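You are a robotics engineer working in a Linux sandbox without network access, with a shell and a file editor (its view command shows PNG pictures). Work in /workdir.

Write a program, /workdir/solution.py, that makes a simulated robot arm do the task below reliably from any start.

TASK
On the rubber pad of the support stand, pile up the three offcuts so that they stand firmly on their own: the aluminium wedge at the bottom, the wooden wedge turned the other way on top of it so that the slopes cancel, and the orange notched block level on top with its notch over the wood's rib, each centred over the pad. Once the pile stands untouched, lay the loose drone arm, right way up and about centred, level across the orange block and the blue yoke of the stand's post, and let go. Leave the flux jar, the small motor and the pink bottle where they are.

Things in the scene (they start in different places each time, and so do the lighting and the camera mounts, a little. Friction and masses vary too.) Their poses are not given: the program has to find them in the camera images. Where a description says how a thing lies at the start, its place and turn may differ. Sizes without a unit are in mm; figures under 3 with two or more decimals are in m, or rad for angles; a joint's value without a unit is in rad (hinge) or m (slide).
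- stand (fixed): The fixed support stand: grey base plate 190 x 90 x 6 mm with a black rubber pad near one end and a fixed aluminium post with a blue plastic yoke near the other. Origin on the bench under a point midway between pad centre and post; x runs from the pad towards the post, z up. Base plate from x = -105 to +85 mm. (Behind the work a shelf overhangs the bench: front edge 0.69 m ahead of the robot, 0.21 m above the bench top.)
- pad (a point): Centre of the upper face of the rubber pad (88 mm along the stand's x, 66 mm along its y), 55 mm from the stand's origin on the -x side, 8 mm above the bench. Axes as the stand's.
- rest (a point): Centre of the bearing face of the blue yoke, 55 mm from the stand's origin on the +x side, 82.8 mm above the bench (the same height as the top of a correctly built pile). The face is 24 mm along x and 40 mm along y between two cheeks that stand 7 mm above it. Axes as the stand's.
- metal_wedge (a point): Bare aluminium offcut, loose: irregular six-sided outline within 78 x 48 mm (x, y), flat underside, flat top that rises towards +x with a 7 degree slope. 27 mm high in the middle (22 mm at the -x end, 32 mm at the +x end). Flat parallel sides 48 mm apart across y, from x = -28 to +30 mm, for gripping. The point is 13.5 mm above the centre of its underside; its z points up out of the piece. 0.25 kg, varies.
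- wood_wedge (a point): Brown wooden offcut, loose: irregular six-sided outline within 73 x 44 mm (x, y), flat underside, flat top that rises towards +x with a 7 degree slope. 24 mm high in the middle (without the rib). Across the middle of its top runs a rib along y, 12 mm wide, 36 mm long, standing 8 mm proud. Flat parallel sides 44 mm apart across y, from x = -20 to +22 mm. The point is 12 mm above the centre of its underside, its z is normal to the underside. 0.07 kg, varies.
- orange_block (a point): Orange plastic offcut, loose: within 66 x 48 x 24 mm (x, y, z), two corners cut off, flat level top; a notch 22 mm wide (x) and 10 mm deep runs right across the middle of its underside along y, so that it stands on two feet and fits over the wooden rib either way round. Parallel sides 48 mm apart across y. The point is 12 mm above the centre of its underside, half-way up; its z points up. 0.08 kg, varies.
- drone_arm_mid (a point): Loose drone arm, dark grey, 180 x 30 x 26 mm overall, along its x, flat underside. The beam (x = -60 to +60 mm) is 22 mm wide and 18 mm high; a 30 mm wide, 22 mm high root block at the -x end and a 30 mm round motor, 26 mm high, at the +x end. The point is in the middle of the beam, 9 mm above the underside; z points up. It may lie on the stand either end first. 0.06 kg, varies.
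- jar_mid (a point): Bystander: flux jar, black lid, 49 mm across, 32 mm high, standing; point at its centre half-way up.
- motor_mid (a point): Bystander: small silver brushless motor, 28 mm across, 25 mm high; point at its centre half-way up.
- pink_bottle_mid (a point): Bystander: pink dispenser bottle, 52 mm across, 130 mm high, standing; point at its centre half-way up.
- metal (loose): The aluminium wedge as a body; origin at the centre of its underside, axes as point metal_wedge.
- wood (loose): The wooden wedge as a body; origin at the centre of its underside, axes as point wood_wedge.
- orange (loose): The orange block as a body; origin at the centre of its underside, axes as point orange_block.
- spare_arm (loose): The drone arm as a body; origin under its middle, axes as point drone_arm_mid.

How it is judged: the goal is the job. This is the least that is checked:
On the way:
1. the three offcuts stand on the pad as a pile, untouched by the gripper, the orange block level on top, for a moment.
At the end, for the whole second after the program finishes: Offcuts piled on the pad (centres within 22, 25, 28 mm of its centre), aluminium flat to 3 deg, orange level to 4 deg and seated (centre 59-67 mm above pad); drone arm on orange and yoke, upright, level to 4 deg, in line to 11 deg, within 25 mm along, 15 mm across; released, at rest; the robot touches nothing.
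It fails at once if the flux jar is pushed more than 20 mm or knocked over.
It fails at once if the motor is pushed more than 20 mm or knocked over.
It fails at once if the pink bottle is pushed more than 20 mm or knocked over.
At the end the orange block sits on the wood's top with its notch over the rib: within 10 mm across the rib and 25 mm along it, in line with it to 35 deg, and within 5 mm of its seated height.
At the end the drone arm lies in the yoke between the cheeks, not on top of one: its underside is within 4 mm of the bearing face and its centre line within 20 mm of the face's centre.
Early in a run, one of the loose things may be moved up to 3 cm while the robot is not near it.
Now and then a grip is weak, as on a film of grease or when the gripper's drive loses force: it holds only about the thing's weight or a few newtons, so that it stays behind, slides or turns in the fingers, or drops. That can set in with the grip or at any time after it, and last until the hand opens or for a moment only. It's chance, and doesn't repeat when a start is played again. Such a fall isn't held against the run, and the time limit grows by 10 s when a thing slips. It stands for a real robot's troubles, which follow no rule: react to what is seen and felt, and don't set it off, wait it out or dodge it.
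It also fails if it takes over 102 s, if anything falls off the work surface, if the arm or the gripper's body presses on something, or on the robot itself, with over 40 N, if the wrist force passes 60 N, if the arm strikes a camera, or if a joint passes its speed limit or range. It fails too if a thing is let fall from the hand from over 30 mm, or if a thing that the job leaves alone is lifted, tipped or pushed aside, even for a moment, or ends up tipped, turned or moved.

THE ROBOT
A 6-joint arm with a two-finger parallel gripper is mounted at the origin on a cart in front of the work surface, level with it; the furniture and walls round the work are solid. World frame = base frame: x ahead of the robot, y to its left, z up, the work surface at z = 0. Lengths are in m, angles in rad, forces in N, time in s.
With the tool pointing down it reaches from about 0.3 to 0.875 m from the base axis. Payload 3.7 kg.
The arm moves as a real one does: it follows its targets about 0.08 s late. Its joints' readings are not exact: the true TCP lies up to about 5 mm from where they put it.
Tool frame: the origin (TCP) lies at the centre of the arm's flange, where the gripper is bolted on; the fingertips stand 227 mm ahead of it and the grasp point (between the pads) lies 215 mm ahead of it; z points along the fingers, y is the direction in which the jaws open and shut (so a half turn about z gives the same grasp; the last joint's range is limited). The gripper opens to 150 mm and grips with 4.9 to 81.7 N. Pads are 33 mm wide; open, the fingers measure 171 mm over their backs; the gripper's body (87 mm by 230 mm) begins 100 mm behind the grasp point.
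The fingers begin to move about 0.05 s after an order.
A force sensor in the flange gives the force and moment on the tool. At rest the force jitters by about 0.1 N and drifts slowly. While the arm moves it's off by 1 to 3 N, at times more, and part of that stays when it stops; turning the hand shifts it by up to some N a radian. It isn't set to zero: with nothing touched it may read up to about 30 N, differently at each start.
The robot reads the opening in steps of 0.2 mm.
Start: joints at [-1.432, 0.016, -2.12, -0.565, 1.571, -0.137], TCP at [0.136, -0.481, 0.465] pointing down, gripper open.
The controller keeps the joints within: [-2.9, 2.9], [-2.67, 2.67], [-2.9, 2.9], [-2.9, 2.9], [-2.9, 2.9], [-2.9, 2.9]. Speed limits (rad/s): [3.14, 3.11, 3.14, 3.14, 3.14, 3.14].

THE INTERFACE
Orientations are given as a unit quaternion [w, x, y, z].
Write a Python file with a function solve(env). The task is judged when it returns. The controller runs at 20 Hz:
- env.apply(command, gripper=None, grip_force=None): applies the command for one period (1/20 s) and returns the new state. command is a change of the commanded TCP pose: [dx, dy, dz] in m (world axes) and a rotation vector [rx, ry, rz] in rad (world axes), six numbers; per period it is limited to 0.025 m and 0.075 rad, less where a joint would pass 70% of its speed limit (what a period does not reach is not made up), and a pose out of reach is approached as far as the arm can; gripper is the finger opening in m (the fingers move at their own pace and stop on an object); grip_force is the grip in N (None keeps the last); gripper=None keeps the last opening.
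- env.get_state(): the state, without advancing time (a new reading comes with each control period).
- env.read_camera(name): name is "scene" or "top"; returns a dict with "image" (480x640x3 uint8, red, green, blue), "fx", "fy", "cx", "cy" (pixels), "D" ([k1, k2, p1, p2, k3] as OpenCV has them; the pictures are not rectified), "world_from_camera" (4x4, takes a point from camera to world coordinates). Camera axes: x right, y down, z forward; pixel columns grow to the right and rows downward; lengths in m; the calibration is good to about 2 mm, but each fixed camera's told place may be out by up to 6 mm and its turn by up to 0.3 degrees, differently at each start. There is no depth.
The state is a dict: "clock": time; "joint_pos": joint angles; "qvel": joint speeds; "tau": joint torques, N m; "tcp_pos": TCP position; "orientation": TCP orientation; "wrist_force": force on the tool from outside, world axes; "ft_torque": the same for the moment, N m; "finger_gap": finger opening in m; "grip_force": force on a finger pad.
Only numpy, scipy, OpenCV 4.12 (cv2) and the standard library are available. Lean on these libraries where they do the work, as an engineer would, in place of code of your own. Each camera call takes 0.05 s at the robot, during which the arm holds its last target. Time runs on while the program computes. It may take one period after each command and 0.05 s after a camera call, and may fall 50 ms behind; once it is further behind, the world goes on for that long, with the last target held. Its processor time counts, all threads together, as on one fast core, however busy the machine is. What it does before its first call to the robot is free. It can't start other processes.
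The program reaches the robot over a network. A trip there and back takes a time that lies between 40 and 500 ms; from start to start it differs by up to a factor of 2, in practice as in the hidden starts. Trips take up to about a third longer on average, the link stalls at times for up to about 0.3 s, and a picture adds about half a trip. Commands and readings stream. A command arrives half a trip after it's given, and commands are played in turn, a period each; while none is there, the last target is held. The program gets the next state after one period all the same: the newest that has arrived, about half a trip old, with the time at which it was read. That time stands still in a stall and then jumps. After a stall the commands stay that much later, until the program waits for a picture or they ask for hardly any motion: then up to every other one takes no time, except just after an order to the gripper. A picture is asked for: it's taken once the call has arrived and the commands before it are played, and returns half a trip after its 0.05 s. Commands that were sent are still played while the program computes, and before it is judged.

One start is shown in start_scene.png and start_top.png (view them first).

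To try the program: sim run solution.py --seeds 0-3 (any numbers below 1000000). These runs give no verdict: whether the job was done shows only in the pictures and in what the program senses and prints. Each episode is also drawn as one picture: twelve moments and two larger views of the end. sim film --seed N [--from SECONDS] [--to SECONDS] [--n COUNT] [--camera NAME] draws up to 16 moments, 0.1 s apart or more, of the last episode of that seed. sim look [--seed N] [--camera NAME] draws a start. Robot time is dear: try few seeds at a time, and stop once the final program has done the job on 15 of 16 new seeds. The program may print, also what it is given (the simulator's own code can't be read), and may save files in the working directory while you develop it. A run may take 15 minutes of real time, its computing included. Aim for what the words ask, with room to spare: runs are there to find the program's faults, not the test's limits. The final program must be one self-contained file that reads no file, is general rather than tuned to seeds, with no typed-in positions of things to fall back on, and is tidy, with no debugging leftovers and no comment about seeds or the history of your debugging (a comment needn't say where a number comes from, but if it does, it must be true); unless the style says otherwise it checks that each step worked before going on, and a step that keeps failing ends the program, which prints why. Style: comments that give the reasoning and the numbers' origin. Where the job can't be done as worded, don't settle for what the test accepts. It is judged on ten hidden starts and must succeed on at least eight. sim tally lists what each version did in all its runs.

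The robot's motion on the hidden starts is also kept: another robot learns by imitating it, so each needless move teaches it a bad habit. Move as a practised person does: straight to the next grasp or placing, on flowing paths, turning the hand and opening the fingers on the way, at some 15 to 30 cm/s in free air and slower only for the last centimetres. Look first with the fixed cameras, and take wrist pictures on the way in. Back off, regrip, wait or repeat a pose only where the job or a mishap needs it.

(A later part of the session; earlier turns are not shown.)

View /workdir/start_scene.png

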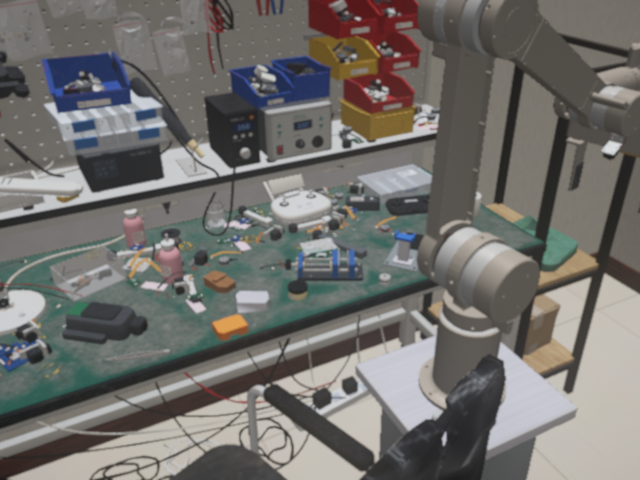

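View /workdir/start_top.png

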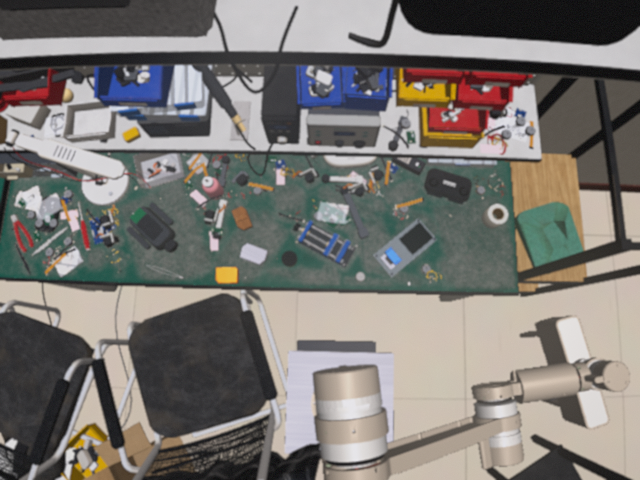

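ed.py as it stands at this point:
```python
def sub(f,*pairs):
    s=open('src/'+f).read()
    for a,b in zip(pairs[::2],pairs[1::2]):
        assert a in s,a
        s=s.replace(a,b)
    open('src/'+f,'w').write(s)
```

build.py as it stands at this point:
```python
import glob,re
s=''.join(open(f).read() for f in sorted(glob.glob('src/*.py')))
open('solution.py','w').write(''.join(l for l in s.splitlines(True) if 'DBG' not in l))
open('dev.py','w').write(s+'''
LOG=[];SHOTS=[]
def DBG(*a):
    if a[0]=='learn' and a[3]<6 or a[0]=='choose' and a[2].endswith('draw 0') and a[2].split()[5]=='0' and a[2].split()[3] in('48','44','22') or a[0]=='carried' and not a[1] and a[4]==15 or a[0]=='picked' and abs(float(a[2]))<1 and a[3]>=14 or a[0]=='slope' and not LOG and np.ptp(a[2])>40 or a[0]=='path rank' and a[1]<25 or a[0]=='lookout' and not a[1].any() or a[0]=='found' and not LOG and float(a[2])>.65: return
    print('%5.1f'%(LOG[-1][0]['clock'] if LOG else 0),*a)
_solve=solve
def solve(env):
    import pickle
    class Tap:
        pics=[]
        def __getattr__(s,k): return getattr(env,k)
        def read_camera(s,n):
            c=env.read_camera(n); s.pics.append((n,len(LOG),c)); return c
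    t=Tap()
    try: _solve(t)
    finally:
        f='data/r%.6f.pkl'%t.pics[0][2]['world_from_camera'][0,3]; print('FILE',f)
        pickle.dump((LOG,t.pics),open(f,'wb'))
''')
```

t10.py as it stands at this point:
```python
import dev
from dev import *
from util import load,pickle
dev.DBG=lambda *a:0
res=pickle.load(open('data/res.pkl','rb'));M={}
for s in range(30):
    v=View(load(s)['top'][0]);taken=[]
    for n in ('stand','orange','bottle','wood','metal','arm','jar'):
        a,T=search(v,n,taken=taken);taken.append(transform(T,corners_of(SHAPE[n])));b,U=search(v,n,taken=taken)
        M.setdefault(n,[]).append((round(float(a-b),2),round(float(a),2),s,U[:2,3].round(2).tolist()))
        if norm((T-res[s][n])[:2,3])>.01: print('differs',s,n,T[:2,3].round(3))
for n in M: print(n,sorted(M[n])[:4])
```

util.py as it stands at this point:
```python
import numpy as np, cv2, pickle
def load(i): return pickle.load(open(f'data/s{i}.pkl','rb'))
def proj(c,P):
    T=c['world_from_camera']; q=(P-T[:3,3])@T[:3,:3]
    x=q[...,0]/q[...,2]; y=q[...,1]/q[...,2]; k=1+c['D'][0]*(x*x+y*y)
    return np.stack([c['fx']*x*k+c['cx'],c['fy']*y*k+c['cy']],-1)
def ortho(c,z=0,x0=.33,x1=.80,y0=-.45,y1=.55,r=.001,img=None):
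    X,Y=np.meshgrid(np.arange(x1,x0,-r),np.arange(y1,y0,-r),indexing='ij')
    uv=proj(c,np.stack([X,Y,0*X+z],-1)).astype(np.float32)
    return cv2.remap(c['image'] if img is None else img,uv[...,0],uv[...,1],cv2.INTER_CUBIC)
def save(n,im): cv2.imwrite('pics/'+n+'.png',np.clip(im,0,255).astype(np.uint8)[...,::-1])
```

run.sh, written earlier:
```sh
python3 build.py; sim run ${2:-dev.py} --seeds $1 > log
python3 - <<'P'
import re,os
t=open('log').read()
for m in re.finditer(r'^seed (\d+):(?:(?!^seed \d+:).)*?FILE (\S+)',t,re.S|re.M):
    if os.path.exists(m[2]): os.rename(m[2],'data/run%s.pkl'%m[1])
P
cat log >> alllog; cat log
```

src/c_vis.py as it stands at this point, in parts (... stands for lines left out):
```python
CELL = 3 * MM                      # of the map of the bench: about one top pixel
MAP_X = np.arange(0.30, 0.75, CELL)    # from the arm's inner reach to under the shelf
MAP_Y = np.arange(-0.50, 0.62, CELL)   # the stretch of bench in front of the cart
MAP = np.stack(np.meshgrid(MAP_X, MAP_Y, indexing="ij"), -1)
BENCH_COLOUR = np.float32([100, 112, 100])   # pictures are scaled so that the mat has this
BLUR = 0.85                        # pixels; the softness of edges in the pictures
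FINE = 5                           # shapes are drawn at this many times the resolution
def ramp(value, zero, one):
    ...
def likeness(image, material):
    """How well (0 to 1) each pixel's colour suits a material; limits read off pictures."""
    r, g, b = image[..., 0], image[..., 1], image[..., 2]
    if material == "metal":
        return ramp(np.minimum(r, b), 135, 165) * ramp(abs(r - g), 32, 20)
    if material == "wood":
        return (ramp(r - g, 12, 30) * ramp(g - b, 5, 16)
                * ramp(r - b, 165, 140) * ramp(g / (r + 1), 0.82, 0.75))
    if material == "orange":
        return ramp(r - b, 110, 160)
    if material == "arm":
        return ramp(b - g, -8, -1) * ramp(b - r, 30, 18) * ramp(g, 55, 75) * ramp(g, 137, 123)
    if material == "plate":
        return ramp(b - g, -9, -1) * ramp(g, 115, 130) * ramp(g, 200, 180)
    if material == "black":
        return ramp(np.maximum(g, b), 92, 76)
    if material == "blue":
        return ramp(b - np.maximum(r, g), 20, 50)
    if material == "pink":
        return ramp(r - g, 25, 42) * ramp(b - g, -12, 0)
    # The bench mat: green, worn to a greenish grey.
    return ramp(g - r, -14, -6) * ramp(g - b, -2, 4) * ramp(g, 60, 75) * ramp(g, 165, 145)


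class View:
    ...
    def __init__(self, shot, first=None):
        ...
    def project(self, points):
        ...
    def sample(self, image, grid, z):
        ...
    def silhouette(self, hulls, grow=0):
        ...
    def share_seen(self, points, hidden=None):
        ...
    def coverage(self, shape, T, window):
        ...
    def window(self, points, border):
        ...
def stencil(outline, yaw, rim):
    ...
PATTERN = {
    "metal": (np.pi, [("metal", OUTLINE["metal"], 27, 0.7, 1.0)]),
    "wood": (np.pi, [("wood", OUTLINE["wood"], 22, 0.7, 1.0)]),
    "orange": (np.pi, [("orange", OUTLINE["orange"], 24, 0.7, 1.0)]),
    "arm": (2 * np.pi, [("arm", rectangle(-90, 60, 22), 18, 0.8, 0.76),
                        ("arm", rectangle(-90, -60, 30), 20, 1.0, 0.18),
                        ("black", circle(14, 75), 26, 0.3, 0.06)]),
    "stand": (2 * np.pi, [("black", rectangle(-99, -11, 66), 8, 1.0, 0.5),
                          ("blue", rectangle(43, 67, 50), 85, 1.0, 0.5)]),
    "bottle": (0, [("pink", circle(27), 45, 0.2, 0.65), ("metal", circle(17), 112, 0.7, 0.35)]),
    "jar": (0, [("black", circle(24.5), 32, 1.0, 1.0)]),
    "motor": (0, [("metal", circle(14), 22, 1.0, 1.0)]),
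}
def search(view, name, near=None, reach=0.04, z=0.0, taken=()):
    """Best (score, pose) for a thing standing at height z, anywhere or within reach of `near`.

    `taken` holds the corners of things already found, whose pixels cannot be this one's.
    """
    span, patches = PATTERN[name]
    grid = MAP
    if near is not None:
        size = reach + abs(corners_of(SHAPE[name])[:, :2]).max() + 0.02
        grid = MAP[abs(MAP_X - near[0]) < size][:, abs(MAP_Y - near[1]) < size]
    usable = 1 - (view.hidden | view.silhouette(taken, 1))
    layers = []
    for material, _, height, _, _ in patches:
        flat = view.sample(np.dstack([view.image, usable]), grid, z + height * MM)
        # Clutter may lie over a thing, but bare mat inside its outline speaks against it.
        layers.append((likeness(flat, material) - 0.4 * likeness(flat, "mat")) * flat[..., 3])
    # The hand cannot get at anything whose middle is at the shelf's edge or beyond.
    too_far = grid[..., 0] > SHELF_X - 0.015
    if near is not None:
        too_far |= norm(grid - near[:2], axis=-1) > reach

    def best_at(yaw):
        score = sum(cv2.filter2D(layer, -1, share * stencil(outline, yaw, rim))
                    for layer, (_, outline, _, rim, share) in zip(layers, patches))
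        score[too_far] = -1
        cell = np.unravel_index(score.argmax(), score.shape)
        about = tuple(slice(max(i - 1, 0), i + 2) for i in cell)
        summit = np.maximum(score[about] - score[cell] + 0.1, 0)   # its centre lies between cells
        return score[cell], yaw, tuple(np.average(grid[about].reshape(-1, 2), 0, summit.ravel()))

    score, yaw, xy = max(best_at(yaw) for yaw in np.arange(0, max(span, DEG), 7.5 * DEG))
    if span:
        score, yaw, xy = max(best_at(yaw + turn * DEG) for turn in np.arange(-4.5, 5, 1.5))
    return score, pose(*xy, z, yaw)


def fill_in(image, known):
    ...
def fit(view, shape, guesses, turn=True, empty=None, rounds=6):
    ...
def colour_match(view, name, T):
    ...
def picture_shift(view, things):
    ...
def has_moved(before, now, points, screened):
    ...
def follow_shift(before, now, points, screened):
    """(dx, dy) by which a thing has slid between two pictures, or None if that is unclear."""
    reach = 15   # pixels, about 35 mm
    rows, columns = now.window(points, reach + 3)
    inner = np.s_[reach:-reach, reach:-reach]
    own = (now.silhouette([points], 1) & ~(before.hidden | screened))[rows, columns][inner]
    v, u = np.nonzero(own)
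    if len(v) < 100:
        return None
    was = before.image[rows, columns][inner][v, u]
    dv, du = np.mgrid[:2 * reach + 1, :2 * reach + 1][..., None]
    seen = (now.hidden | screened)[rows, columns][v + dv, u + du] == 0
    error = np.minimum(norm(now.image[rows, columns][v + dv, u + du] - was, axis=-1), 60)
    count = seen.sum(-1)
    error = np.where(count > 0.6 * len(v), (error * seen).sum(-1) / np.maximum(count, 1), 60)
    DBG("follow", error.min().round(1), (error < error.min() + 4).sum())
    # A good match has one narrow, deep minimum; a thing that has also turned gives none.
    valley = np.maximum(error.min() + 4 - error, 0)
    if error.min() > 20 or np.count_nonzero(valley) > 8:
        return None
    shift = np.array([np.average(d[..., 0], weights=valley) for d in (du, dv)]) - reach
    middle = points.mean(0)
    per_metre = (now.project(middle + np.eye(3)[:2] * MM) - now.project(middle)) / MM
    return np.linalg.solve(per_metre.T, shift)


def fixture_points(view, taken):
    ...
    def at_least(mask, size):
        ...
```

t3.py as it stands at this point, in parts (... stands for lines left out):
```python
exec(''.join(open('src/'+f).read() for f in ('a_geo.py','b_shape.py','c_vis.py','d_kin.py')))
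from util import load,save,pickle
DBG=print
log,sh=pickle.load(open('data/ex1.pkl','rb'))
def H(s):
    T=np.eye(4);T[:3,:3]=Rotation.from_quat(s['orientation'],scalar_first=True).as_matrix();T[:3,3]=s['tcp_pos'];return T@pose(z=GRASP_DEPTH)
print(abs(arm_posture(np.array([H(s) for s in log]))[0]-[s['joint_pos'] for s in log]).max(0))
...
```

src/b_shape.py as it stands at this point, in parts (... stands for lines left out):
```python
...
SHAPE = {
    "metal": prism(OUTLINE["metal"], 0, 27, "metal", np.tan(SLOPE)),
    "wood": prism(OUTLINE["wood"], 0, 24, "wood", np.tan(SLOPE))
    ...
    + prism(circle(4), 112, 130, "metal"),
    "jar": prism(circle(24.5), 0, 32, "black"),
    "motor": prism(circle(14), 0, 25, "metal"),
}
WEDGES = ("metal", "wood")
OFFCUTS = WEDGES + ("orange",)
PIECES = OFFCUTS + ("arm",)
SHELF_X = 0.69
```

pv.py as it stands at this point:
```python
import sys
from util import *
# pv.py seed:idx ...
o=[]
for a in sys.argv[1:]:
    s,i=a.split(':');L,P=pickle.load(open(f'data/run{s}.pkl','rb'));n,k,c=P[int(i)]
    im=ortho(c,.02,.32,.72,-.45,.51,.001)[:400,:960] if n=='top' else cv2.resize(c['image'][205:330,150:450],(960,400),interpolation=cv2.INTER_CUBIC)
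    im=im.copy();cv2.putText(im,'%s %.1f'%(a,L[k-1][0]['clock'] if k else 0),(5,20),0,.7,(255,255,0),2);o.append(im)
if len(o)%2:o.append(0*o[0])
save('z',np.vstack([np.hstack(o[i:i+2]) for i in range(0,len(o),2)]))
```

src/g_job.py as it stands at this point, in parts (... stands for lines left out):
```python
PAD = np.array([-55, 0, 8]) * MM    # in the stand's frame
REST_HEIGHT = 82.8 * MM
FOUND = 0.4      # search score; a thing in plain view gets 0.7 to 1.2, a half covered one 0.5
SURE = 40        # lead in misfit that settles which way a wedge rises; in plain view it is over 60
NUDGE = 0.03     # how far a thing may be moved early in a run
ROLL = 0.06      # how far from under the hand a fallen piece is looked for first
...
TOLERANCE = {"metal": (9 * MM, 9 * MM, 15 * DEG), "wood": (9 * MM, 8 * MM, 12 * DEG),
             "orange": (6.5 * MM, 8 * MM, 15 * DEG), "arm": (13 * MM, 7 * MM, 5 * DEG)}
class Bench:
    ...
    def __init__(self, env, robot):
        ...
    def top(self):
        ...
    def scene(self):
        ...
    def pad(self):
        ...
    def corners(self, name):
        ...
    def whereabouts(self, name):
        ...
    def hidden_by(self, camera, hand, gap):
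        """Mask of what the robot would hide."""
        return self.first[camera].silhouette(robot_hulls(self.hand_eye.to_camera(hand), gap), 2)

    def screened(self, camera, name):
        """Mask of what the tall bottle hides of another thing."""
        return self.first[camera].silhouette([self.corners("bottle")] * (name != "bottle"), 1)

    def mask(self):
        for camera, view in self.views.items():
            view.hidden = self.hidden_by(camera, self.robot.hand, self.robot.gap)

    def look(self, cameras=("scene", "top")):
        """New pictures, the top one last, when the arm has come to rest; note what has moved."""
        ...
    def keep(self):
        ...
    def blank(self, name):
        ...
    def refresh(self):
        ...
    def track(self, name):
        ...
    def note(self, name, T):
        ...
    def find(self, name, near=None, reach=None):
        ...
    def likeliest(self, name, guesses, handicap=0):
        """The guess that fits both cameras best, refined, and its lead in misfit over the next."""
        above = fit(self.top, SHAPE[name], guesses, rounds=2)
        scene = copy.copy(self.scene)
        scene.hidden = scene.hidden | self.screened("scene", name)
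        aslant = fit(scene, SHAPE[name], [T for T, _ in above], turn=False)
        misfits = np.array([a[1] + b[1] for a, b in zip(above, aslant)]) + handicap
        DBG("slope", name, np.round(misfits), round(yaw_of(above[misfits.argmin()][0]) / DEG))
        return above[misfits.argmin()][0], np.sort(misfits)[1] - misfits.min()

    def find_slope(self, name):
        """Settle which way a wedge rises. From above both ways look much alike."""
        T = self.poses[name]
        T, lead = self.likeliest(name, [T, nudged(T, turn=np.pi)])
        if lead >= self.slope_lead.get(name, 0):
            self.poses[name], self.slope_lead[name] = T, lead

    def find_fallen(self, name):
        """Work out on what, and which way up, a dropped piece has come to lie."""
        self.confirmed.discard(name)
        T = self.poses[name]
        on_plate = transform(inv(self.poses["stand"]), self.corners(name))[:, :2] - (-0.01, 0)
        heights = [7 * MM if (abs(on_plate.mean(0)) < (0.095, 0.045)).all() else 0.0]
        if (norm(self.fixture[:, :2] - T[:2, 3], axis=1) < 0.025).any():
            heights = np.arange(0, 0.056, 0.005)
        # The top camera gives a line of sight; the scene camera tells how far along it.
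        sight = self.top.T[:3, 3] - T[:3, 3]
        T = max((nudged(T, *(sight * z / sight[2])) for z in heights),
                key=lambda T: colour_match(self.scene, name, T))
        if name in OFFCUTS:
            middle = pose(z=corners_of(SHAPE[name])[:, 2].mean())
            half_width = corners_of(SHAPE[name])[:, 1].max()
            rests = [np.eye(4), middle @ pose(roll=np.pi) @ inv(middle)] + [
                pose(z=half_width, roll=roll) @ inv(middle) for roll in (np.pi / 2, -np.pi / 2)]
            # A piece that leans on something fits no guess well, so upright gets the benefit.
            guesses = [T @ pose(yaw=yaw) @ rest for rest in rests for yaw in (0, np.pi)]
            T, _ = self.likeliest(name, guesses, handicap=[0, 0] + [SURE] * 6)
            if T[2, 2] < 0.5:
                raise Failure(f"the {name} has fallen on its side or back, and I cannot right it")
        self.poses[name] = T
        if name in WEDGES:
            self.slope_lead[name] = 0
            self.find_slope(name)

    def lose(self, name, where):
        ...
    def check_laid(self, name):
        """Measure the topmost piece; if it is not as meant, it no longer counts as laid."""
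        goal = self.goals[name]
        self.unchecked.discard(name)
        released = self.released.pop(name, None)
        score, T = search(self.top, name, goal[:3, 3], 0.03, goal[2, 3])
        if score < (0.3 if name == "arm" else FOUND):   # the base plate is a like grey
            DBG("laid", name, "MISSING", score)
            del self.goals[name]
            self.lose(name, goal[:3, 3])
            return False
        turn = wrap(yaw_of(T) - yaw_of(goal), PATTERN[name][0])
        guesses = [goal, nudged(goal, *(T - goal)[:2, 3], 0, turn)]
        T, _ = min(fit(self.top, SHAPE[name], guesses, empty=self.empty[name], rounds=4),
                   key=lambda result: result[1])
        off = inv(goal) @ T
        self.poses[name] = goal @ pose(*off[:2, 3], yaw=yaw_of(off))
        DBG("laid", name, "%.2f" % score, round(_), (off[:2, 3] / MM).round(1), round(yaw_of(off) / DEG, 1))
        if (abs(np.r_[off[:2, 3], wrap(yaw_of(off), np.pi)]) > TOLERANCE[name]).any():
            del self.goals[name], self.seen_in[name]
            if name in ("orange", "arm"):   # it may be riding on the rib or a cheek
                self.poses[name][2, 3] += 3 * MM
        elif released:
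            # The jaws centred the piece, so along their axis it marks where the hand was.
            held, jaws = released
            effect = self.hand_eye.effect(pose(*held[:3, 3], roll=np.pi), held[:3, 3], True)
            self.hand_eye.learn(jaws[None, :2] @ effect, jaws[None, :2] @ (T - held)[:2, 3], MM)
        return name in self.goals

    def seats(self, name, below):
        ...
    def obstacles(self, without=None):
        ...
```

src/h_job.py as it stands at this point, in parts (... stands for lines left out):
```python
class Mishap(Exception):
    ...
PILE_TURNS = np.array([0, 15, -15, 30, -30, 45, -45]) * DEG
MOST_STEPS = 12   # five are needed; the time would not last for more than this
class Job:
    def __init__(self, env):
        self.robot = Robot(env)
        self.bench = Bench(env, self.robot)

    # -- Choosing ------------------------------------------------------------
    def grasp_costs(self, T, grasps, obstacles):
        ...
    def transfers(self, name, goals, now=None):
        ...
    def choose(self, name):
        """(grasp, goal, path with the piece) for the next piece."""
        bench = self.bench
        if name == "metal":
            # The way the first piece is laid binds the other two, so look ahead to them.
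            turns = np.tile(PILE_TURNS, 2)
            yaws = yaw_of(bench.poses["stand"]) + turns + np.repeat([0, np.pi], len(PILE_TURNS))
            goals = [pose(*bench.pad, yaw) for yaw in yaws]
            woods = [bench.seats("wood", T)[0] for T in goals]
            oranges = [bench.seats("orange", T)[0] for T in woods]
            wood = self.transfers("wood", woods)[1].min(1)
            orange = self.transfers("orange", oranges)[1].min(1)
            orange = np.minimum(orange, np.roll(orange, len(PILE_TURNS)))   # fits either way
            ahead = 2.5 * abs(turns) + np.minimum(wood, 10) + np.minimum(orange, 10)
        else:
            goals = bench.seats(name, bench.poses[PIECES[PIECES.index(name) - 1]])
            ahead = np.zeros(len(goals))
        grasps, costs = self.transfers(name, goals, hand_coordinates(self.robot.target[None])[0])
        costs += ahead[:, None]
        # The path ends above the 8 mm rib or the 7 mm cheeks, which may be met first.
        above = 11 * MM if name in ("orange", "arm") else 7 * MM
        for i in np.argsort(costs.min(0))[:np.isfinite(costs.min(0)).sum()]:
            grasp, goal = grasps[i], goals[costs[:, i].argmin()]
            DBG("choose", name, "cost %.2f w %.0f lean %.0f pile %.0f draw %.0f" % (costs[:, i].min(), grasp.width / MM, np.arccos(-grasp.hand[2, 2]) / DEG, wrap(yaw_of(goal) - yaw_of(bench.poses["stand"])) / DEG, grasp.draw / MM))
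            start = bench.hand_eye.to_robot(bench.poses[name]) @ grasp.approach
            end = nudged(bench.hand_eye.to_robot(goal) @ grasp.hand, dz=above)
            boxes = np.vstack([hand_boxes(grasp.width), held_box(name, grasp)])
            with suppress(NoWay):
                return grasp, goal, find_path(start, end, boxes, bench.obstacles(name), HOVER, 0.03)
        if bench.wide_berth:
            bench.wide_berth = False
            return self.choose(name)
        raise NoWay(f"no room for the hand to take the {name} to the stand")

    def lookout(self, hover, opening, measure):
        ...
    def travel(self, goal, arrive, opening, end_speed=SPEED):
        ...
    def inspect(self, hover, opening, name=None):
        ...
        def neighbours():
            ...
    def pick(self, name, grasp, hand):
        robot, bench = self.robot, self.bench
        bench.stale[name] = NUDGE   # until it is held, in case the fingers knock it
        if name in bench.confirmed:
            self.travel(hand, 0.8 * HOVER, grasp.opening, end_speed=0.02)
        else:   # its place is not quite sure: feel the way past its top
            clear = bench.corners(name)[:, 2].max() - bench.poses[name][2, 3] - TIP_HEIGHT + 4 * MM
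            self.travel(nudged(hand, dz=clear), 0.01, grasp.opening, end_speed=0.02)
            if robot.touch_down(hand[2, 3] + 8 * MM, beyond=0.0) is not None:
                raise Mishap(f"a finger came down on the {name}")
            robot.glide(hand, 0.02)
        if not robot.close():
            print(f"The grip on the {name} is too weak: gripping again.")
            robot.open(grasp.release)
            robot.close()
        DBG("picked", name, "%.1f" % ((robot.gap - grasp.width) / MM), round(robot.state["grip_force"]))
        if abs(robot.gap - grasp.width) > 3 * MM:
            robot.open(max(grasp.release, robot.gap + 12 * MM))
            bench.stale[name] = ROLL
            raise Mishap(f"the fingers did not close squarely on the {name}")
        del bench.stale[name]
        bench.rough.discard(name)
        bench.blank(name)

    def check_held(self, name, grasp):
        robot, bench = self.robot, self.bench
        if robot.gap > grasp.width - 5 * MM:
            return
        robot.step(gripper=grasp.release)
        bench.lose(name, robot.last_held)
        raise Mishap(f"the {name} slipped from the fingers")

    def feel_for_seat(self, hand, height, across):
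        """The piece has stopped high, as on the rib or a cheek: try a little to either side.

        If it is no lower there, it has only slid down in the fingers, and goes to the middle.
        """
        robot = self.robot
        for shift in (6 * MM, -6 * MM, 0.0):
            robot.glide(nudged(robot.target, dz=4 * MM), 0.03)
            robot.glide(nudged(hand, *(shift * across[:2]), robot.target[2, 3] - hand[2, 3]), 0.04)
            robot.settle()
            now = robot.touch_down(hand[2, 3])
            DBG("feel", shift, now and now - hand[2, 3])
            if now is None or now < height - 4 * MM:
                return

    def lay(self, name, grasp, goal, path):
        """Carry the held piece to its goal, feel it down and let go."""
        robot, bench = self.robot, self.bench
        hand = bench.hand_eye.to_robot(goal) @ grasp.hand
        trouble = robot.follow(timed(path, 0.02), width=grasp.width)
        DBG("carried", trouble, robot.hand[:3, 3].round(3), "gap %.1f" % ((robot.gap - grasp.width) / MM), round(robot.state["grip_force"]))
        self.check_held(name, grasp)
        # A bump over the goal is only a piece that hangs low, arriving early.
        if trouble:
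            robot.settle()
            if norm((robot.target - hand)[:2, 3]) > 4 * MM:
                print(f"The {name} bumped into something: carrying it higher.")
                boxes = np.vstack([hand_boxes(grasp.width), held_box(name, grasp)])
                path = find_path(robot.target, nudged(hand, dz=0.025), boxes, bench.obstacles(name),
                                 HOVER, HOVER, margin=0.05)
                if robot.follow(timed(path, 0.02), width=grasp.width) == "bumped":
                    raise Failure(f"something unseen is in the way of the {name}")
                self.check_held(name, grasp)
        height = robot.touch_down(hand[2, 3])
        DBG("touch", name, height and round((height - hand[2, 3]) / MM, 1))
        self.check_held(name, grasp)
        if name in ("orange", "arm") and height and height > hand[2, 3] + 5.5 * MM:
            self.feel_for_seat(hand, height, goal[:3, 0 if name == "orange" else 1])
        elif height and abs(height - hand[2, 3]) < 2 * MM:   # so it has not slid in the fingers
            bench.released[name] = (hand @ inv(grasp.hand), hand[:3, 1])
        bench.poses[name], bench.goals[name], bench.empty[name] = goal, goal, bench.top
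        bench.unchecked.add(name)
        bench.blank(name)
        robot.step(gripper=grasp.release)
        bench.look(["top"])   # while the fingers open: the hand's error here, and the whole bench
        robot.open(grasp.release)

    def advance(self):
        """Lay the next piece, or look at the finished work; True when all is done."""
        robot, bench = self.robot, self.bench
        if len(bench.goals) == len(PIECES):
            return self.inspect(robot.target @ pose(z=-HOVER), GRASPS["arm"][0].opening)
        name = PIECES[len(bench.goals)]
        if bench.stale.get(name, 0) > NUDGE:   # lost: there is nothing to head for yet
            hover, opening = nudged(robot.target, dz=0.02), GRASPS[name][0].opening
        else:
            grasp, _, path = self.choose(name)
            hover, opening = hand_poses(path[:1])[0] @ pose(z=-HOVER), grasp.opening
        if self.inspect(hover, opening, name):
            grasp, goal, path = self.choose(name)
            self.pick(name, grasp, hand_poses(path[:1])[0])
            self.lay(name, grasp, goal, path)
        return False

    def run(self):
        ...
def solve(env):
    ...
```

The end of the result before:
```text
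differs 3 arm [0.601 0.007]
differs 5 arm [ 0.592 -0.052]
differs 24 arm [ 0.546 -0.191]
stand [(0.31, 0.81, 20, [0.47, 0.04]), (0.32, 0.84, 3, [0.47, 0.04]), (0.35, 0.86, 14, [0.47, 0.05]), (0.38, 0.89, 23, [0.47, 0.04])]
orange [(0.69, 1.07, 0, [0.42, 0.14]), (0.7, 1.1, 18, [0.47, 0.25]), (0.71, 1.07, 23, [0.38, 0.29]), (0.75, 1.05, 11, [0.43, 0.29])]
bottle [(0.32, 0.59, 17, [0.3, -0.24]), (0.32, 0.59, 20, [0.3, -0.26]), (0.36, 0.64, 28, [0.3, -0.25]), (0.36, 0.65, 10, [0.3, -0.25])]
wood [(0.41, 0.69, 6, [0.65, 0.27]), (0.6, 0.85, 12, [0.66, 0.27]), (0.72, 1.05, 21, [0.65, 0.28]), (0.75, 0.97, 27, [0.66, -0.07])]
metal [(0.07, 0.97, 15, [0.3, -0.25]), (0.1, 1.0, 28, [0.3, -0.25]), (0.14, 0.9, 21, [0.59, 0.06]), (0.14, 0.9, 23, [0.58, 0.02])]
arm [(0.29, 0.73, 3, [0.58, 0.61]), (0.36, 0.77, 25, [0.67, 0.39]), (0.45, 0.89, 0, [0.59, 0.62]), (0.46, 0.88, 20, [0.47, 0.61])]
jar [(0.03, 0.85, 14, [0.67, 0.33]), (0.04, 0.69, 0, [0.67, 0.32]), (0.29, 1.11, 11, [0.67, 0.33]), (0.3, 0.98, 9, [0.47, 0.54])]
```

```bash
cd /workdir; export OMP_NUM_THREADS=1 OPENBLAS_NUM_THREADS=1; python3 - <<'E'
from ed import sub
sub('c_vis.py','* ramp(abs(r - g), 32, 20)','* ramp(r - g, 30, 20) * ramp(g - r, 19, 11)','''    too_far = grid[..., 0] > SHELF_X - 0.015
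''','''    too_far = (grid[..., 0] > SHELF_X - 0.015) | (grid[..., 0] < BENCH_EDGE)
''',"# The hand cannot get at anything whose middle is at the shelf's edge or beyond.","# Beyond the bench's edge lies the pale floor; under the shelf the hand cannot get at things.")
sub('b_shape.py','SHELF_X = 0.69\n','SHELF_X = 0.69\nBENCH_EDGE = 0.335   # measured in pictures\n')
E
python3 build.py; python3 t10.py | grep -e ^metal -e differs; bash run.sh 21-29 | grep -v drawn
```

```text
differs 3 arm [0.601 0.007]
differs 5 arm [ 0.592 -0.052]
differs 24 arm [ 0.546 -0.191]
metal [(0.14, 0.9, 23, [0.58, 0.02]), (0.18, 0.9, 21, [0.58, 0.02]), (0.18, 0.93, 29, [0.58, 0.03]), (0.24, 0.96, 15, [0.58, 0.03])]
seed 21: ran (46.51 s, 2.73 s of it while the program computed)
  peaks : {'wrist_N': 26.01, 'joint_speed': 0.55}
      0.0 choose metal cost 2.84 w 76 lean 0 pile -180 draw 0
      6.8 MOVED arm [True, True]
      6.8 found arm 0.86 [ 0.6118 -0.1686  0.    ] -9.0
      6.8 choose metal cost 2.39 w 76 lean 0 pile -180 draw 0
     13.2 touch metal 3.8
     13.9 choose wood cost 2.03 w 44 lean 22 pile 0 draw 0
     18.2 laid metal 0.99 31 [ 0.4 -3.7] 1.4
     18.2 choose wood cost 1.34 w 44 lean 22 pile 1 draw 0
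     24.2 touch wood 1.0
     28.9 laid wood 1.01 79 [-1.8  1.5] 2.0
     35.1 touch orange 3.4
     38.0 laid orange 0.98 64 [-0.6 -0.9] -1.1
     42.8 touch arm 0.9
     43.3 lookout [ 0.   -0.08  0.  ]
     44.9 laid arm 0.70 131 [ 4.  -0.3] -0.6
    Done: the pile stands and the drone arm lies across it and the yoke.
seed 22: ran (42.98 s, 2.67 s of it while the program computed)
  peaks : {'wrist_N': 14.32, 'joint_speed': 0.34}
      0.0 choose metal cost 1.61 w 48 lean 12 pile -180 draw 0
      6.9 choose metal cost 1.36 w 48 lean 12 pile -180 draw 0
     12.5 touch metal 0.5
     15.8 laid metal 0.97 41 [-0.7 -2. ] 0.7
     21.2 touch wood 0.6
     25.8 laid wood 1.04 44 [-0.3 -0.1] -0.3
     32.0 touch orange 0.5
     32.4 lookout [0.   0.04 0.05]
     34.3 laid orange 1.05 66 [-0.6 -1.5] 0.6
     39.2 touch arm 0.8
     39.8 lookout [-0.05 -0.12  0.  ]
     41.4 laid arm 0.80 158 [ 0.7 -0.5] 0.7
    Done: the pile stands and the drone arm lies across it and the yoke.
seed 23: ran (48.82 s, 2.65 s of it while the program computed)
  peaks : {'wrist_N': 16.21, 'joint_speed': 0.55}
      0.0 choose metal cost 2.21 w 76 lean 12 pile 0 draw 0
      7.0 MOVED arm [True, True]
      7.0 found arm 1.02 [ 0.5318 -0.0953  0.    ] -16.5
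      7.0 choose metal cost 1.99 w 76 lean 12 pile 0 draw 0
     14.0 touch metal 0.7
     18.6 laid metal 0.97 67 [0.7 0.8] 1.3
     23.6 carried None [ 0.501 -0.374  0.065] gap -0.1 11
     25.9 touch wood None
     30.0 laid wood 0.97 53 [-1.1 -2.6] 0.7
     36.4 touch orange 0.6
     39.4 laid orange 0.93 100 [0.8 1.6] -0.4
     44.7 touch arm 0.7
     45.5 lookout [ 0.   -0.08  0.05]
     47.2 laid arm 0.71 124 [ 3.5 -1. ] -0.3
    Done: the pile stands and the drone arm lies across it and the yoke.
seed 24: ran (44.29 s, 2.45 s of it while the program computed)
  peaks : {'wrist_N': 10.12, 'joint_speed': 0.32}
      6.3 MOVED metal [True, True]
      6.3 follow 7.6 3
      6.3 tracked metal [0.549  0.2814]
     12.4 touch metal 0.5
     12.7 choose wood cost 1.72 w 44 lean 22 pile 180 draw 0
     16.3 laid metal 0.97 61 [-0.2  1.1] -1.0
     16.3 choose wood cost 1.12 w 44 lean 22 pile 179 draw 0
     21.9 touch wood 1.2
     26.4 laid wood 1.04 54 [-1.2 -0.1] 0.6
     33.5 touch orange 0.6
     33.9 lookout [0.   0.08 0.05]
     35.9 laid orange 1.04 105 [-1.1 -1. ] 0.9
     40.9 touch arm 0.8
     41.2 lookout [-0.05 -0.08  0.05]
     42.7 learn [-1.8  6.2] [-0.1  2.3] 6.1
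     42.7 laid arm 0.68 153 [ 0.3 -0.1] 1.2
    Done: the pile stands and the drone arm lies across it and the yoke.
seed 25: ran (44.2 s, 2.61 s of it while the program computed)
  peaks : {'wrist_N': 13.3, 'joint_speed': 0.45}
      0.0 choose metal cost 1.91 w 48 lean 12 pile -180 draw 13
      6.7 MOVED arm [True, True]
      6.7 found arm 0.78 [ 0.5788 -0.1593  0.    ] -28.5
      6.7 choose metal cost 1.85 w 48 lean 12 pile -180 draw 13
     13.1 touch metal 0.6
     17.4 laid metal 1.05 23 [ 1.1 -1.4] 1.0
     23.2 touch wood 0.6
     26.8 laid wood 1.05 44 [-1.7  1. ] 0.5
     32.9 touch orange 0.3
     35.4 laid orange 1.03 43 [-0.5 -1. ] 0.2
     40.5 touch arm 0.4
     41.0 lookout [-0.05 -0.08  0.05]
     42.6 laid arm 0.67 136 [ 2.1 -0.9] 0.5
    Done: the pile stands and the drone arm lies across it and the yoke.
seed 26: ran (46.28 s, 2.83 s of it while the program computed)
  peaks : {'wrist_N': 13.37, 'joint_speed': 0.32}
      7.0 MOVED bottle [True, False]
      7.0 MOVED wood [True, None]
      7.0 found bottle 0.74 [0.4924 0.2397 0.    ] 0.0
      7.0 follow 14.6 3
      7.0 tracked wood [0.3723 0.2648]
     13.4 touch metal 0.4
     13.8 found wood 1.11 [0.3726 0.2637 0.    ] 169.4
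     17.6 laid metal 1.09 26 [-3.8  2.3] -0.7
     23.2 touch wood 0.3
     23.5 choose orange cost 1.56 w 48 lean 12 pile -1 draw -13
     27.7 laid wood 1.10 41 [-1.   0.1] -1.8
     27.7 choose orange cost 1.32 w 48 lean 12 pile -2 draw -13
     34.4 touch orange 1.3
     34.8 lookout [0.   0.04 0.05]
     36.7 laid orange 1.04 55 [-0.2  1.6] -0.5
     42.8 touch arm None
     43.1 lookout [-0.05 -0.12  0.  ]
     44.7 laid arm 0.77 143 [-1.2 -0.5] 1.0
    Done: the pile stands and the drone arm lies across it and the yoke.
seed 27: ran (43.33 s, 2.59 s of it while the program computed)
  peaks : {'wrist_N': 20.79, 'joint_speed': 0.41}
      0.0 slope wood [398. 371.] -50
      6.7 MOVED wood [True, None]
      6.7 follow 17.6 1
      6.7 tracked wood [0.5893 0.3823]
     12.0 touch metal 5.3
     12.3 found wood 0.96 [0.6018 0.3669 0.    ] 132.9
     12.4 choose wood cost 2.22 w 71 lean 12 pile 0 draw 0
     16.1 laid metal 0.95 30 [ 1.1 -1.2] -0.0
     16.1 slope wood [129. 164.] -47
     16.1 choose wood cost 1.93 w 71 lean 12 pile -0 draw 0
     17.6 picked wood 1.2 15
     22.2 touch wood 0.8
     22.7 choose orange cost 1.55 w 48 lean 22 pile -0 draw 0
     26.3 laid wood 0.98 41 [-1.1  2.8] -3.7
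     26.3 choose orange cost 1.48 w 48 lean 22 pile -4 draw 0
     32.1 touch orange 1.1
     34.6 laid orange 0.98 73 [0.2 2.1] -0.8
     39.4 touch arm 0.7
     40.1 lookout [ 0.   -0.12  0.  ]
     41.8 laid arm 0.67 121 [ 2.1 -1.1] -0.3
    Done: the pile stands and the drone arm lies across it and the yoke.
seed 28: ran (46.84 s, 2.67 s of it while the program computed)
  peaks : {'wrist_N': 9.8, 'joint_speed': 0.3}
      0.0 found bottle 0.63 [ 0.3825 -0.0545  0.    ] 0.0
      7.0 MOVED wood [True, True]
      7.0 found wood 1.15 [0.5702 0.3145 0.    ] 55.3
     13.4 touch metal 0.7
     13.8 choose wood cost 1.14 w 71 lean 0 pile -180 draw 0
     17.9 laid metal 1.03 48 [-5.6 -1.2] 0.3
     17.9 choose wood cost 1.07 w 71 lean 0 pile -180 draw 0
     24.1 touch wood 0.5
     28.8 laid wood 1.05 80 [2.2 0.6] 1.1
     35.5 touch orange 0.4
     38.5 laid orange 1.00 75 [-0.2  1.2] -0.5
     43.2 touch arm 0.9
     43.7 lookout [ 0.   -0.08  0.  ]
     45.2 laid arm 0.70 130 [ 3.3 -0.2] 0.3
    Done: the pile stands and the drone arm lies across it and the yoke.
seed 29: ran (48.71 s, 3.0 s of it while the program computed)
  peaks : {'wrist_N': 19.78, 'joint_speed': 0.55}
      0.0 slope metal [448. 449.] 166
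      0.0 choose metal cost 4.19 w 76 lean 0 pile 0 draw 26
      0.0 path rank 38 lack 0.014
      7.4 MOVED wood [True, None]
      7.4 follow 9.3 3
      7.4 tracked wood [0.4141 0.1907]
      7.4 slope metal [86. 87.] 165
      7.4 choose metal cost 3.70 w 76 lean 0 pile 0 draw 26
      7.4 path rank 38 lack 0.014
     14.6 touch metal 1.0
     14.9 found wood 1.16 [0.413  0.1907 0.    ] 16.6
     18.4 laid metal 0.97 69 [-2.3  2.4] -2.5
     25.0 touch wood None
     25.4 choose orange cost 2.02 w 66 lean 12 pile -2 draw 13
     28.3 laid wood 0.98 94 [-6.5 -1. ] 0.4
     28.3 choose orange cost 1.76 w 66 lean 12 pile -2 draw 13
     33.4 touch orange 6.9
     35.1 feel 0.006 0.005427389321758819
     36.4 feel -0.006 0.007041454607736114
     38.0 feel 0.0 0.006802794632575021
     40.6 laid orange 0.97 74 [6.1 0.8] -1.0
     45.0 touch arm 3.3
     45.5 lookout [ 0.   -0.12  0.  ]
     47.1 laid arm 0.67 152 [ 4.9 -2.1] -0.6
    Done: the pile stands and the drone arm lies across it and the yoke.
9 run
```

```bash
cd /workdir; export OMP_NUM_THREADS=1 OPENBLAS_NUM_THREADS=1; python3 - <<'E'
from ed import sub
sub('c_vis.py','''    # The bench mat: green, worn to a greenish grey.
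    return ramp(g - r, -14, -6) * ramp(g - b, -2, 4) * ramp(g, 60, 75) * ramp(g, 165, 145)''','''    # The bench mat: green, worn to a greenish grey, or paler where it shows through a bag.
    not_white = np.maximum(ramp(g, 165, 145), ramp(g - r, 8, 14))
    return ramp(g - r, -14, -6) * ramp(g - b, -2, 4) * ramp(g, 60, 75) * not_white''','ramp(g - r, 19, 11)','ramp(g - r, 15, 9)')
E
python3 build.py; python3 t10.py | grep -e ^metal ; cat > t11.py <<'E'
import dev
from dev import *
from util import pickle,save
o=[]
for s in [1,2,3,4,6,7,9,10,12,13,17,18,21,22,23,24,25,26,27,28,29]:
    L,P=pickle.load(open(f'data/run{s}.pkl','rb'));f=View(P[0][2]);fs=View(P[1][2]);st=search(f,'stand')[1];pad=transform(st,PAD)
    k=[i for i in range(2,len(P)) if P[i][0]=='top'==P[i-1][0]]
    out=[s]
    e=View(P[k[0]-1][2],f);v=View(P[k[0]+2][2],f);T=search(v,'metal',pad,.03,.008)[1];T=fit(v,SHAPE['metal'],[T],empty=e)[0][0]
    r=fit(v,SHAPE['metal'],[T,nudged(T,turn=np.pi)],empty=e);r.sort(key=lambda x:x[1]);print(s,[round(x[1]) for x in r],round(wrap(yaw_of(r[0][0])-yaw_of(st))/DEG))
    w=View(P[k[2]+1][2],fs);u=w.project(pad+(0,0,.04));im=cv2.resize(cv2.getRectSubPix(w.image,(60,60),tuple(u)),(270,270),interpolation=2);cv2.putText(im,str(s),(3,20),0,.7,(255,255,0),2);o.append(im)
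save('z',np.vstack([np.hstack(o[i:i+7]) for i in (0,7,14)]))
E
python3 t11.py
```

View /workdir/pics/z.png

```text
metal [(0.17, 0.9, 23, [0.58, 0.02]), (0.19, 0.93, 29, [0.58, 0.03]), (0.26, 0.9, 21, [0.58, 0.02]), (0.3, 1.01, 18, [0.58, 0.03])]
1 [54, 83] -178
2 [45, 79] 2
3 [33, 50] 3
4 [37, 72] 179
6 [22, 52] 178
7 [56, 87] -177
9 [43, 75] -177
10 [51, 76] -2
12 [54, 85] -177
13 [23, 71] -178
17 [41, 80] 2
18 [64, 84] 179
21 [32, 68] -179
22 [40, 81] -178
23 [62, 74] 3
24 [62, 93] -1
25 [23, 61] -177
26 [27, 57] 0
27 [30, 65] -178
28 [48, 103] -1
29 [22, 67] 178
```

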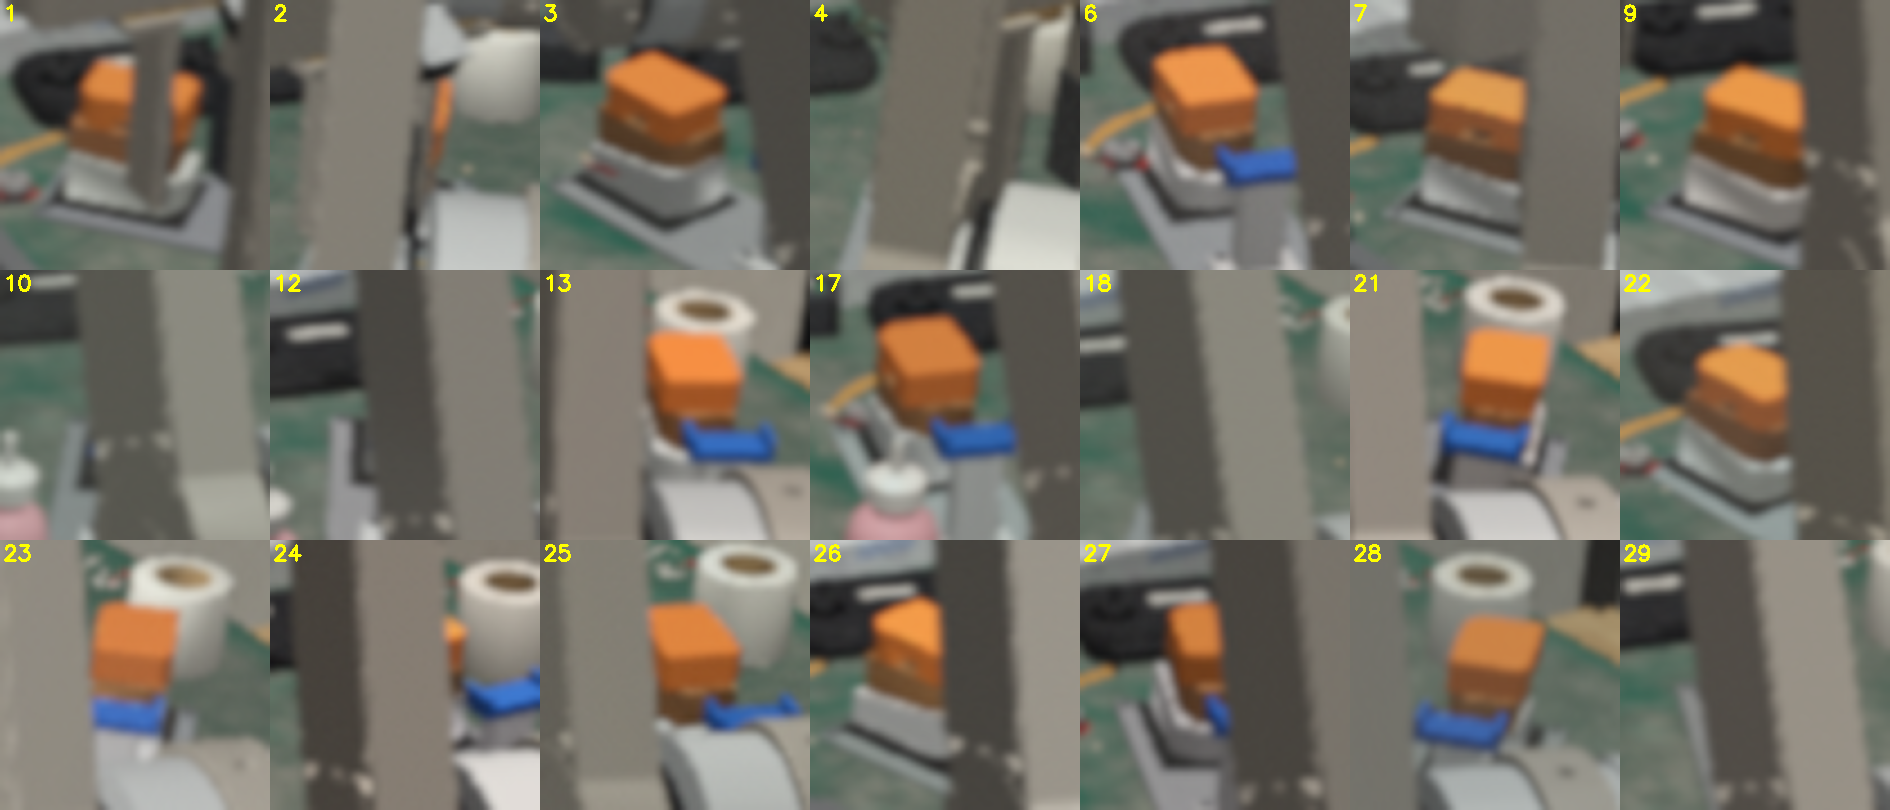

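```bash
cd /workdir; export OMP_NUM_THREADS=1 OPENBLAS_NUM_THREADS=1; python3 - <<'E'
from ed import sub
sub('c_vis.py','''        layers.append((likeness(flat, material) - 0.4 * likeness(flat, "mat")) * flat[..., 3])
''','''        layer = likeness(flat, material) - 0.4 * likeness(flat, "mat")
        if name == "metal":   # unlike the other pale things on the bench it is of one even tint
            tint = flat[..., 1] - flat[..., 0]
            weight = np.maximum(layer, 0) + 1e-6
            around = cv2.blur(tint * weight, (13, 13)) / cv2.blur(weight, (13, 13))
            layer = np.minimum(layer, ramp(abs(tint - around), 7, 3))
        layers.append(layer * flat[..., 3])
''','''    if error.min() > 20 or np.count_nonzero(valley) > 8:
        return None
    shift = np.array([np.average(d[..., 0], weights=valley) for d in (du, dv)]) - reach
''','''    shift = np.array([np.average(d[..., 0], weights=valley) for d in (du, dv)]) - reach
    if error.min() > 15 or np.count_nonzero(valley) > 8 or norm(shift) < 1:
        return None
''','''a thing that has also turned gives none.''','''a thing that has also turned gives none,
    # and a match without any shift is only that of the clutter round it.''')
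sub('g_job.py','SURE = 40 ','SURE = 30 ','''        off = inv(goal) @ T
''','''        if name == "metal":
            # Against the black pad its outline is sharp enough to tell which way it lies.
            (_, misfit), (turned, rival) = fit(self.top, SHAPE[name], [T, nudged(T, turn=np.pi)],
                                               empty=self.empty[name], rounds=4)
            DBG("on pad", round(rival - misfit), round(self.slope_lead[name]))
            if misfit - rival > self.slope_lead[name] / 2:
                print("The aluminium wedge lies the other way round; the wood will follow it.")
                T, goal = turned, nudged(goal, turn=np.pi)
                self.goals[name] = goal
        off = inv(goal) @ T
''','''    def find_fallen''','''    def held_backwards(self, name, T):
        """Whether a wedge thought to be in the hand at T is in fact the other way round."""
        scene = self.scene_of(name)
        (_, misfit), (_, rival) = fit(scene, SHAPE[name], [T, T @ pose(yaw=np.pi)], turn=False)
        lead = self.slope_lead[name] + rival - misfit
        DBG("in hand", round(rival - misfit), round(lead))
        self.slope_lead[name] = SURE + abs(lead)   # there is no better look to be had
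        return lead < 0

    def find_fallen''','''        scene = copy.copy(self.scene)
        scene.hidden = scene.hidden | self.screened("scene", name)
        aslant = fit(scene,''','''        aslant = fit(self.scene_of(name),''','''    def mask(self):''','''    def scene_of(self, name):
        """The scene picture less what the bottle hides of a thing."""
        scene = copy.copy(self.scene)
        scene.hidden = scene.hidden | self.screened("scene", name)
        return scene

    def mask(self):''','del self.goals[name], self.seen_in[name]','del self.goals[name]')
sub('h_job.py','''        bench.rough.discard(name)
''','''        bench.rough.discard(name)
        bench.seen_in.pop(name, None)
''','''    def feel_for_seat''','''    def show(self, name, grasp, path):
        """Pause where the scene camera sees the held wedge's slope; returns the rest of the path."""
        robot, bench = self.robot, self.bench

        def seen(i):
            hand = hand_poses(path[[i]])[0]
            held = transform(bench.hand_eye.to_camera(hand) @ inv(grasp.hand), corners_of(SHAPE[name]))
            hidden = bench.hidden_by("scene", hand, grasp.width) | bench.screened("scene", name)
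            return bench.first["scene"].share_seen(held, hidden)

        stop = max(range(len(path) * 3 // 10, len(path) * 7 // 10, len(path) // 20), key=seen)
        bumped = robot.follow(timed(path[:stop + 1], SPEED), width=grasp.width)
        self.check_held(name, grasp)
        if bumped:
            raise Failure(f"something unseen is in the way of the {name}")
        bench.look()
        if bench.held_backwards(name, bench.hand_eye.to_camera(robot.hand) @ inv(grasp.hand)):
            # This grasp was chosen for the other way round: put it back and plan afresh.
            back = path[stop::-1]
            robot.follow(timed(back[back[:, 2] > path[0, 2] + 7 * MM], 0.02), width=grasp.width)
            self.check_held(name, grasp)
            robot.touch_down(path[0, 2])
            robot.open(grasp.release)
            bench.poses[name] = bench.hand_eye.to_camera(
                robot.target @ inv(grasp.hand) @ pose(yaw=np.pi))
            bench.stale[name] = 0.0
            raise Mishap(f"the {name} turned out to rise the other way")
        return path[stop:]

    def feel_for_seat''','''            self.lay(name, grasp, goal, path)
''','''            if name == "wood" and bench.slope_lead[name] < SURE:
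                path = self.show(name, grasp, path)
            self.lay(name, grasp, goal, path)
''','''        If it is no lower there, it has only slid down in the fingers, and goes to the middle.
''','''        If it is no lower there, it has most likely slid down in the fingers, and goes to the
        middle. Returns the hand's height at the last touch.
''','''                return

    def lay''','''                break
        return now

    def lay''','            self.feel_for_seat(','            height = self.feel_for_seat(','''        bench.poses[name], bench.goals[name], bench.empty''','''        self.too_high[name] = height is not None and height > hand[2, 3] + 2.5 * MM
        bench.poses[name], bench.goals[name], bench.empty''','''        self.bench = Bench(env, self.robot)
''','''        self.bench = Bench(env, self.robot)
        self.too_high = {}   # whether each piece was felt to land above its goal
''','''            return self.inspect(robot.target @ pose(z=-HOVER), GRASPS["arm"][0].opening)
''','''            self.inspect(robot.target @ pose(z=-HOVER), GRASPS["arm"][0].opening)
            # One early landing is a slip in the fingers; two running mean a pile too tall.
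            if self.too_high["orange"] and self.too_high["arm"]:
                raise Failure("the top two pieces both landed high, so the pile is likely not seated")
            return True
''')
E
python3 build.py; python3 t10.py | grep -e ^metal -e differs; cat dev.py > inj.py; cat >> inj.py <<'E'
_fs=Bench.find_slope;done=set()
def fs(self,name):
    if name in done: return
    done.add(name);_fs(self,name);self.poses[name]=nudged(self.poses[name],turn=np.pi);self.slope_lead[name]=2
Bench.find_slope=fs
E
bash run.sh 29 | grep -v drawn; bash run.sh 0 inj.py | grep -v drawn;  bash run.sh 6 inj.py | grep -v drawn
```

```text
differs 3 arm [0.601 0.007]
differs 5 arm [ 0.592 -0.052]
differs 24 arm [ 0.546 -0.191]
metal [(0.3, 0.88, 29, [0.67, 0.6]), (0.33, 0.9, 23, [0.58, -0.48]), (0.4, 0.9, 21, [0.58, 0.02]), (0.44, 0.96, 15, [0.61, 0.46])]
seed 29: stopped at 19.15 s: the program stopped with an error, or used up its computing time (19.15 s, 2.98 s of it while the program computed)
  peaks : {'wrist_N': 8.24, 'joint_speed': 0.31}
    Traceback (most recent call last):
      File "/workdir/dev.py", line 1568, in solve
        try: _solve(t)
             ~~~~~~^^^
      File "/workdir/dev.py", line 1550, in solve
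        Job(env).run()
        ~~~~~~~~~~~~^^
      File "/workdir/dev.py", line 1540, in run
        if self.advance():
           ~~~~~~~~~~~~^^
      File "/workdir/dev.py", line 1529, in advance
        if self.inspect(hover, opening, name):
           ~~~~~~~~~~~~^^^^^^^^^^^^^^^^^^^^^^
      File "/workdir/dev.py", line 1396, in inspect
        if topmost and not bench.check_laid(topmost[0]):
                           ~~~~~~~~~~~~~~~~^^^^^^^^^^^^
      File "/workdir/dev.py", line 1215, in check_laid
        DBG("laid", name, "%.2f" % score, round(_), (off[:2, 3] / MM).round(1), round(yaw_of(off) / DEG, 1))
                                          ~~~~~^^^
    TypeError: type numpy.ndarray doesn't define __round__ method
      0.0 slope metal [450. 448.] -18
      0.0 choose metal cost 4.64 w 76 lean 0 pile 0 draw 13
      0.0 path rank 38 lack 0.014
      7.8 MOVED wood [True, True]
      7.8 follow 9.2 2
      7.8 tracked wood [0.4141 0.1907]
      7.8 slope metal [118. 106.] 165
      7.8 choose metal cost 3.74 w 76 lean 0 pile 0 draw 26
      7.8 path rank 38 lack 0.013
     15.2 touch metal 0.7
     15.5 found wood 1.16 [0.413  0.1908 0.    ] 16.7
     19.1 on pad -47 11
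    The aluminium wedge lies the other way round; the wood will follow it.
1 run
seed 0: stopped at 15.22 s: the program stopped with an error, or used up its computing time (15.22 s, 1.75 s of it while the program computed)
  peaks : {'wrist_N': 9.16, 'joint_speed': 0.56}
    Traceback (most recent call last):
      File "/workdir/inj.py", line 1568, in solve
        try: _solve(t)
             ~~~~~~^^^
      File "/workdir/inj.py", line 1550, in solve
        Job(env).run()
        ~~~~~~~~~~~~^^
      File "/workdir/inj.py", line 1540, in run
        if self.advance():
           ~~~~~~~~~~~~^^
      File "/workdir/inj.py", line 1529, in advance
        if self.inspect(hover, opening, name):
           ~~~~~~~~~~~~^^^^^^^^^^^^^^^^^^^^^^
      File "/workdir/inj.py", line 1396, in inspect
        if topmost and not bench.check_laid(topmost[0]):
                           ~~~~~~~~~~~~~~~~^^^^^^^^^^^^
      File "/workdir/inj.py", line 1215, in check_laid
        DBG("laid", name, "%.2f" % score, round(_), (off[:2, 3] / MM).round(1), round(yaw_of(off) / DEG, 1))
                                          ~~~~~^^^
    TypeError: type numpy.ndarray doesn't define __round__ method
      0.0 choose metal cost 1.83 w 48 lean 12 pile -180 draw 0
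      6.2 MOVED wood [True, None]
      6.2 follow 6.6 4
      6.2 tracked wood [0.4294 0.1539]
      6.2 choose metal cost 1.83 w 48 lean 12 pile -180 draw 0
     11.6 touch metal 1.1
     11.9 found wood 1.16 [0.4297 0.1532 0.    ] 74.8
     15.2 on pad -11 2
    The aluminium wedge lies the other way round; the wood will follow it.
1 run
seed 6: stopped at 17.68 s: the program stopped with an error, or used up its computing time (17.68 s, 1.98 s of it while the program computed)
  peaks : {'wrist_N': 13.28, 'joint_speed': 0.53}
    Traceback (most recent call last):
      File "/workdir/inj.py", line 1568, in solve
        try: _solve(t)
             ~~~~~~^^^
      File "/workdir/inj.py", line 1550, in solve
        Job(env).run()
        ~~~~~~~~~~~~^^
      File "/workdir/inj.py", line 1540, in run
        if self.advance():
           ~~~~~~~~~~~~^^
      File "/workdir/inj.py", line 1529, in advance
        if self.inspect(hover, opening, name):
           ~~~~~~~~~~~~^^^^^^^^^^^^^^^^^^^^^^
      File "/workdir/inj.py", line 1396, in inspect
        if topmost and not bench.check_laid(topmost[0]):
                           ~~~~~~~~~~~~~~~~^^^^^^^^^^^^
      File "/workdir/inj.py", line 1215, in check_laid
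        DBG("laid", name, "%.2f" % score, round(_), (off[:2, 3] / MM).round(1), round(yaw_of(off) / DEG, 1))
                                          ~~~~~^^^
    TypeError: type numpy.ndarray doesn't define __round__ method
      0.0 slope wood [337. 363.] 56
      0.0 choose metal cost 2.68 w 76 lean 0 pile 180 draw 0
      6.7 choose metal cost 2.55 w 76 lean 0 pile 180 draw 0
     13.0 touch metal 0.8
     13.5 choose wood cost 1.33 w 71 lean 0 pile 0 draw 0
     17.6 on pad -40 2
    The aluminium wedge lies the other way round; the wood will follow it.
1 run
```

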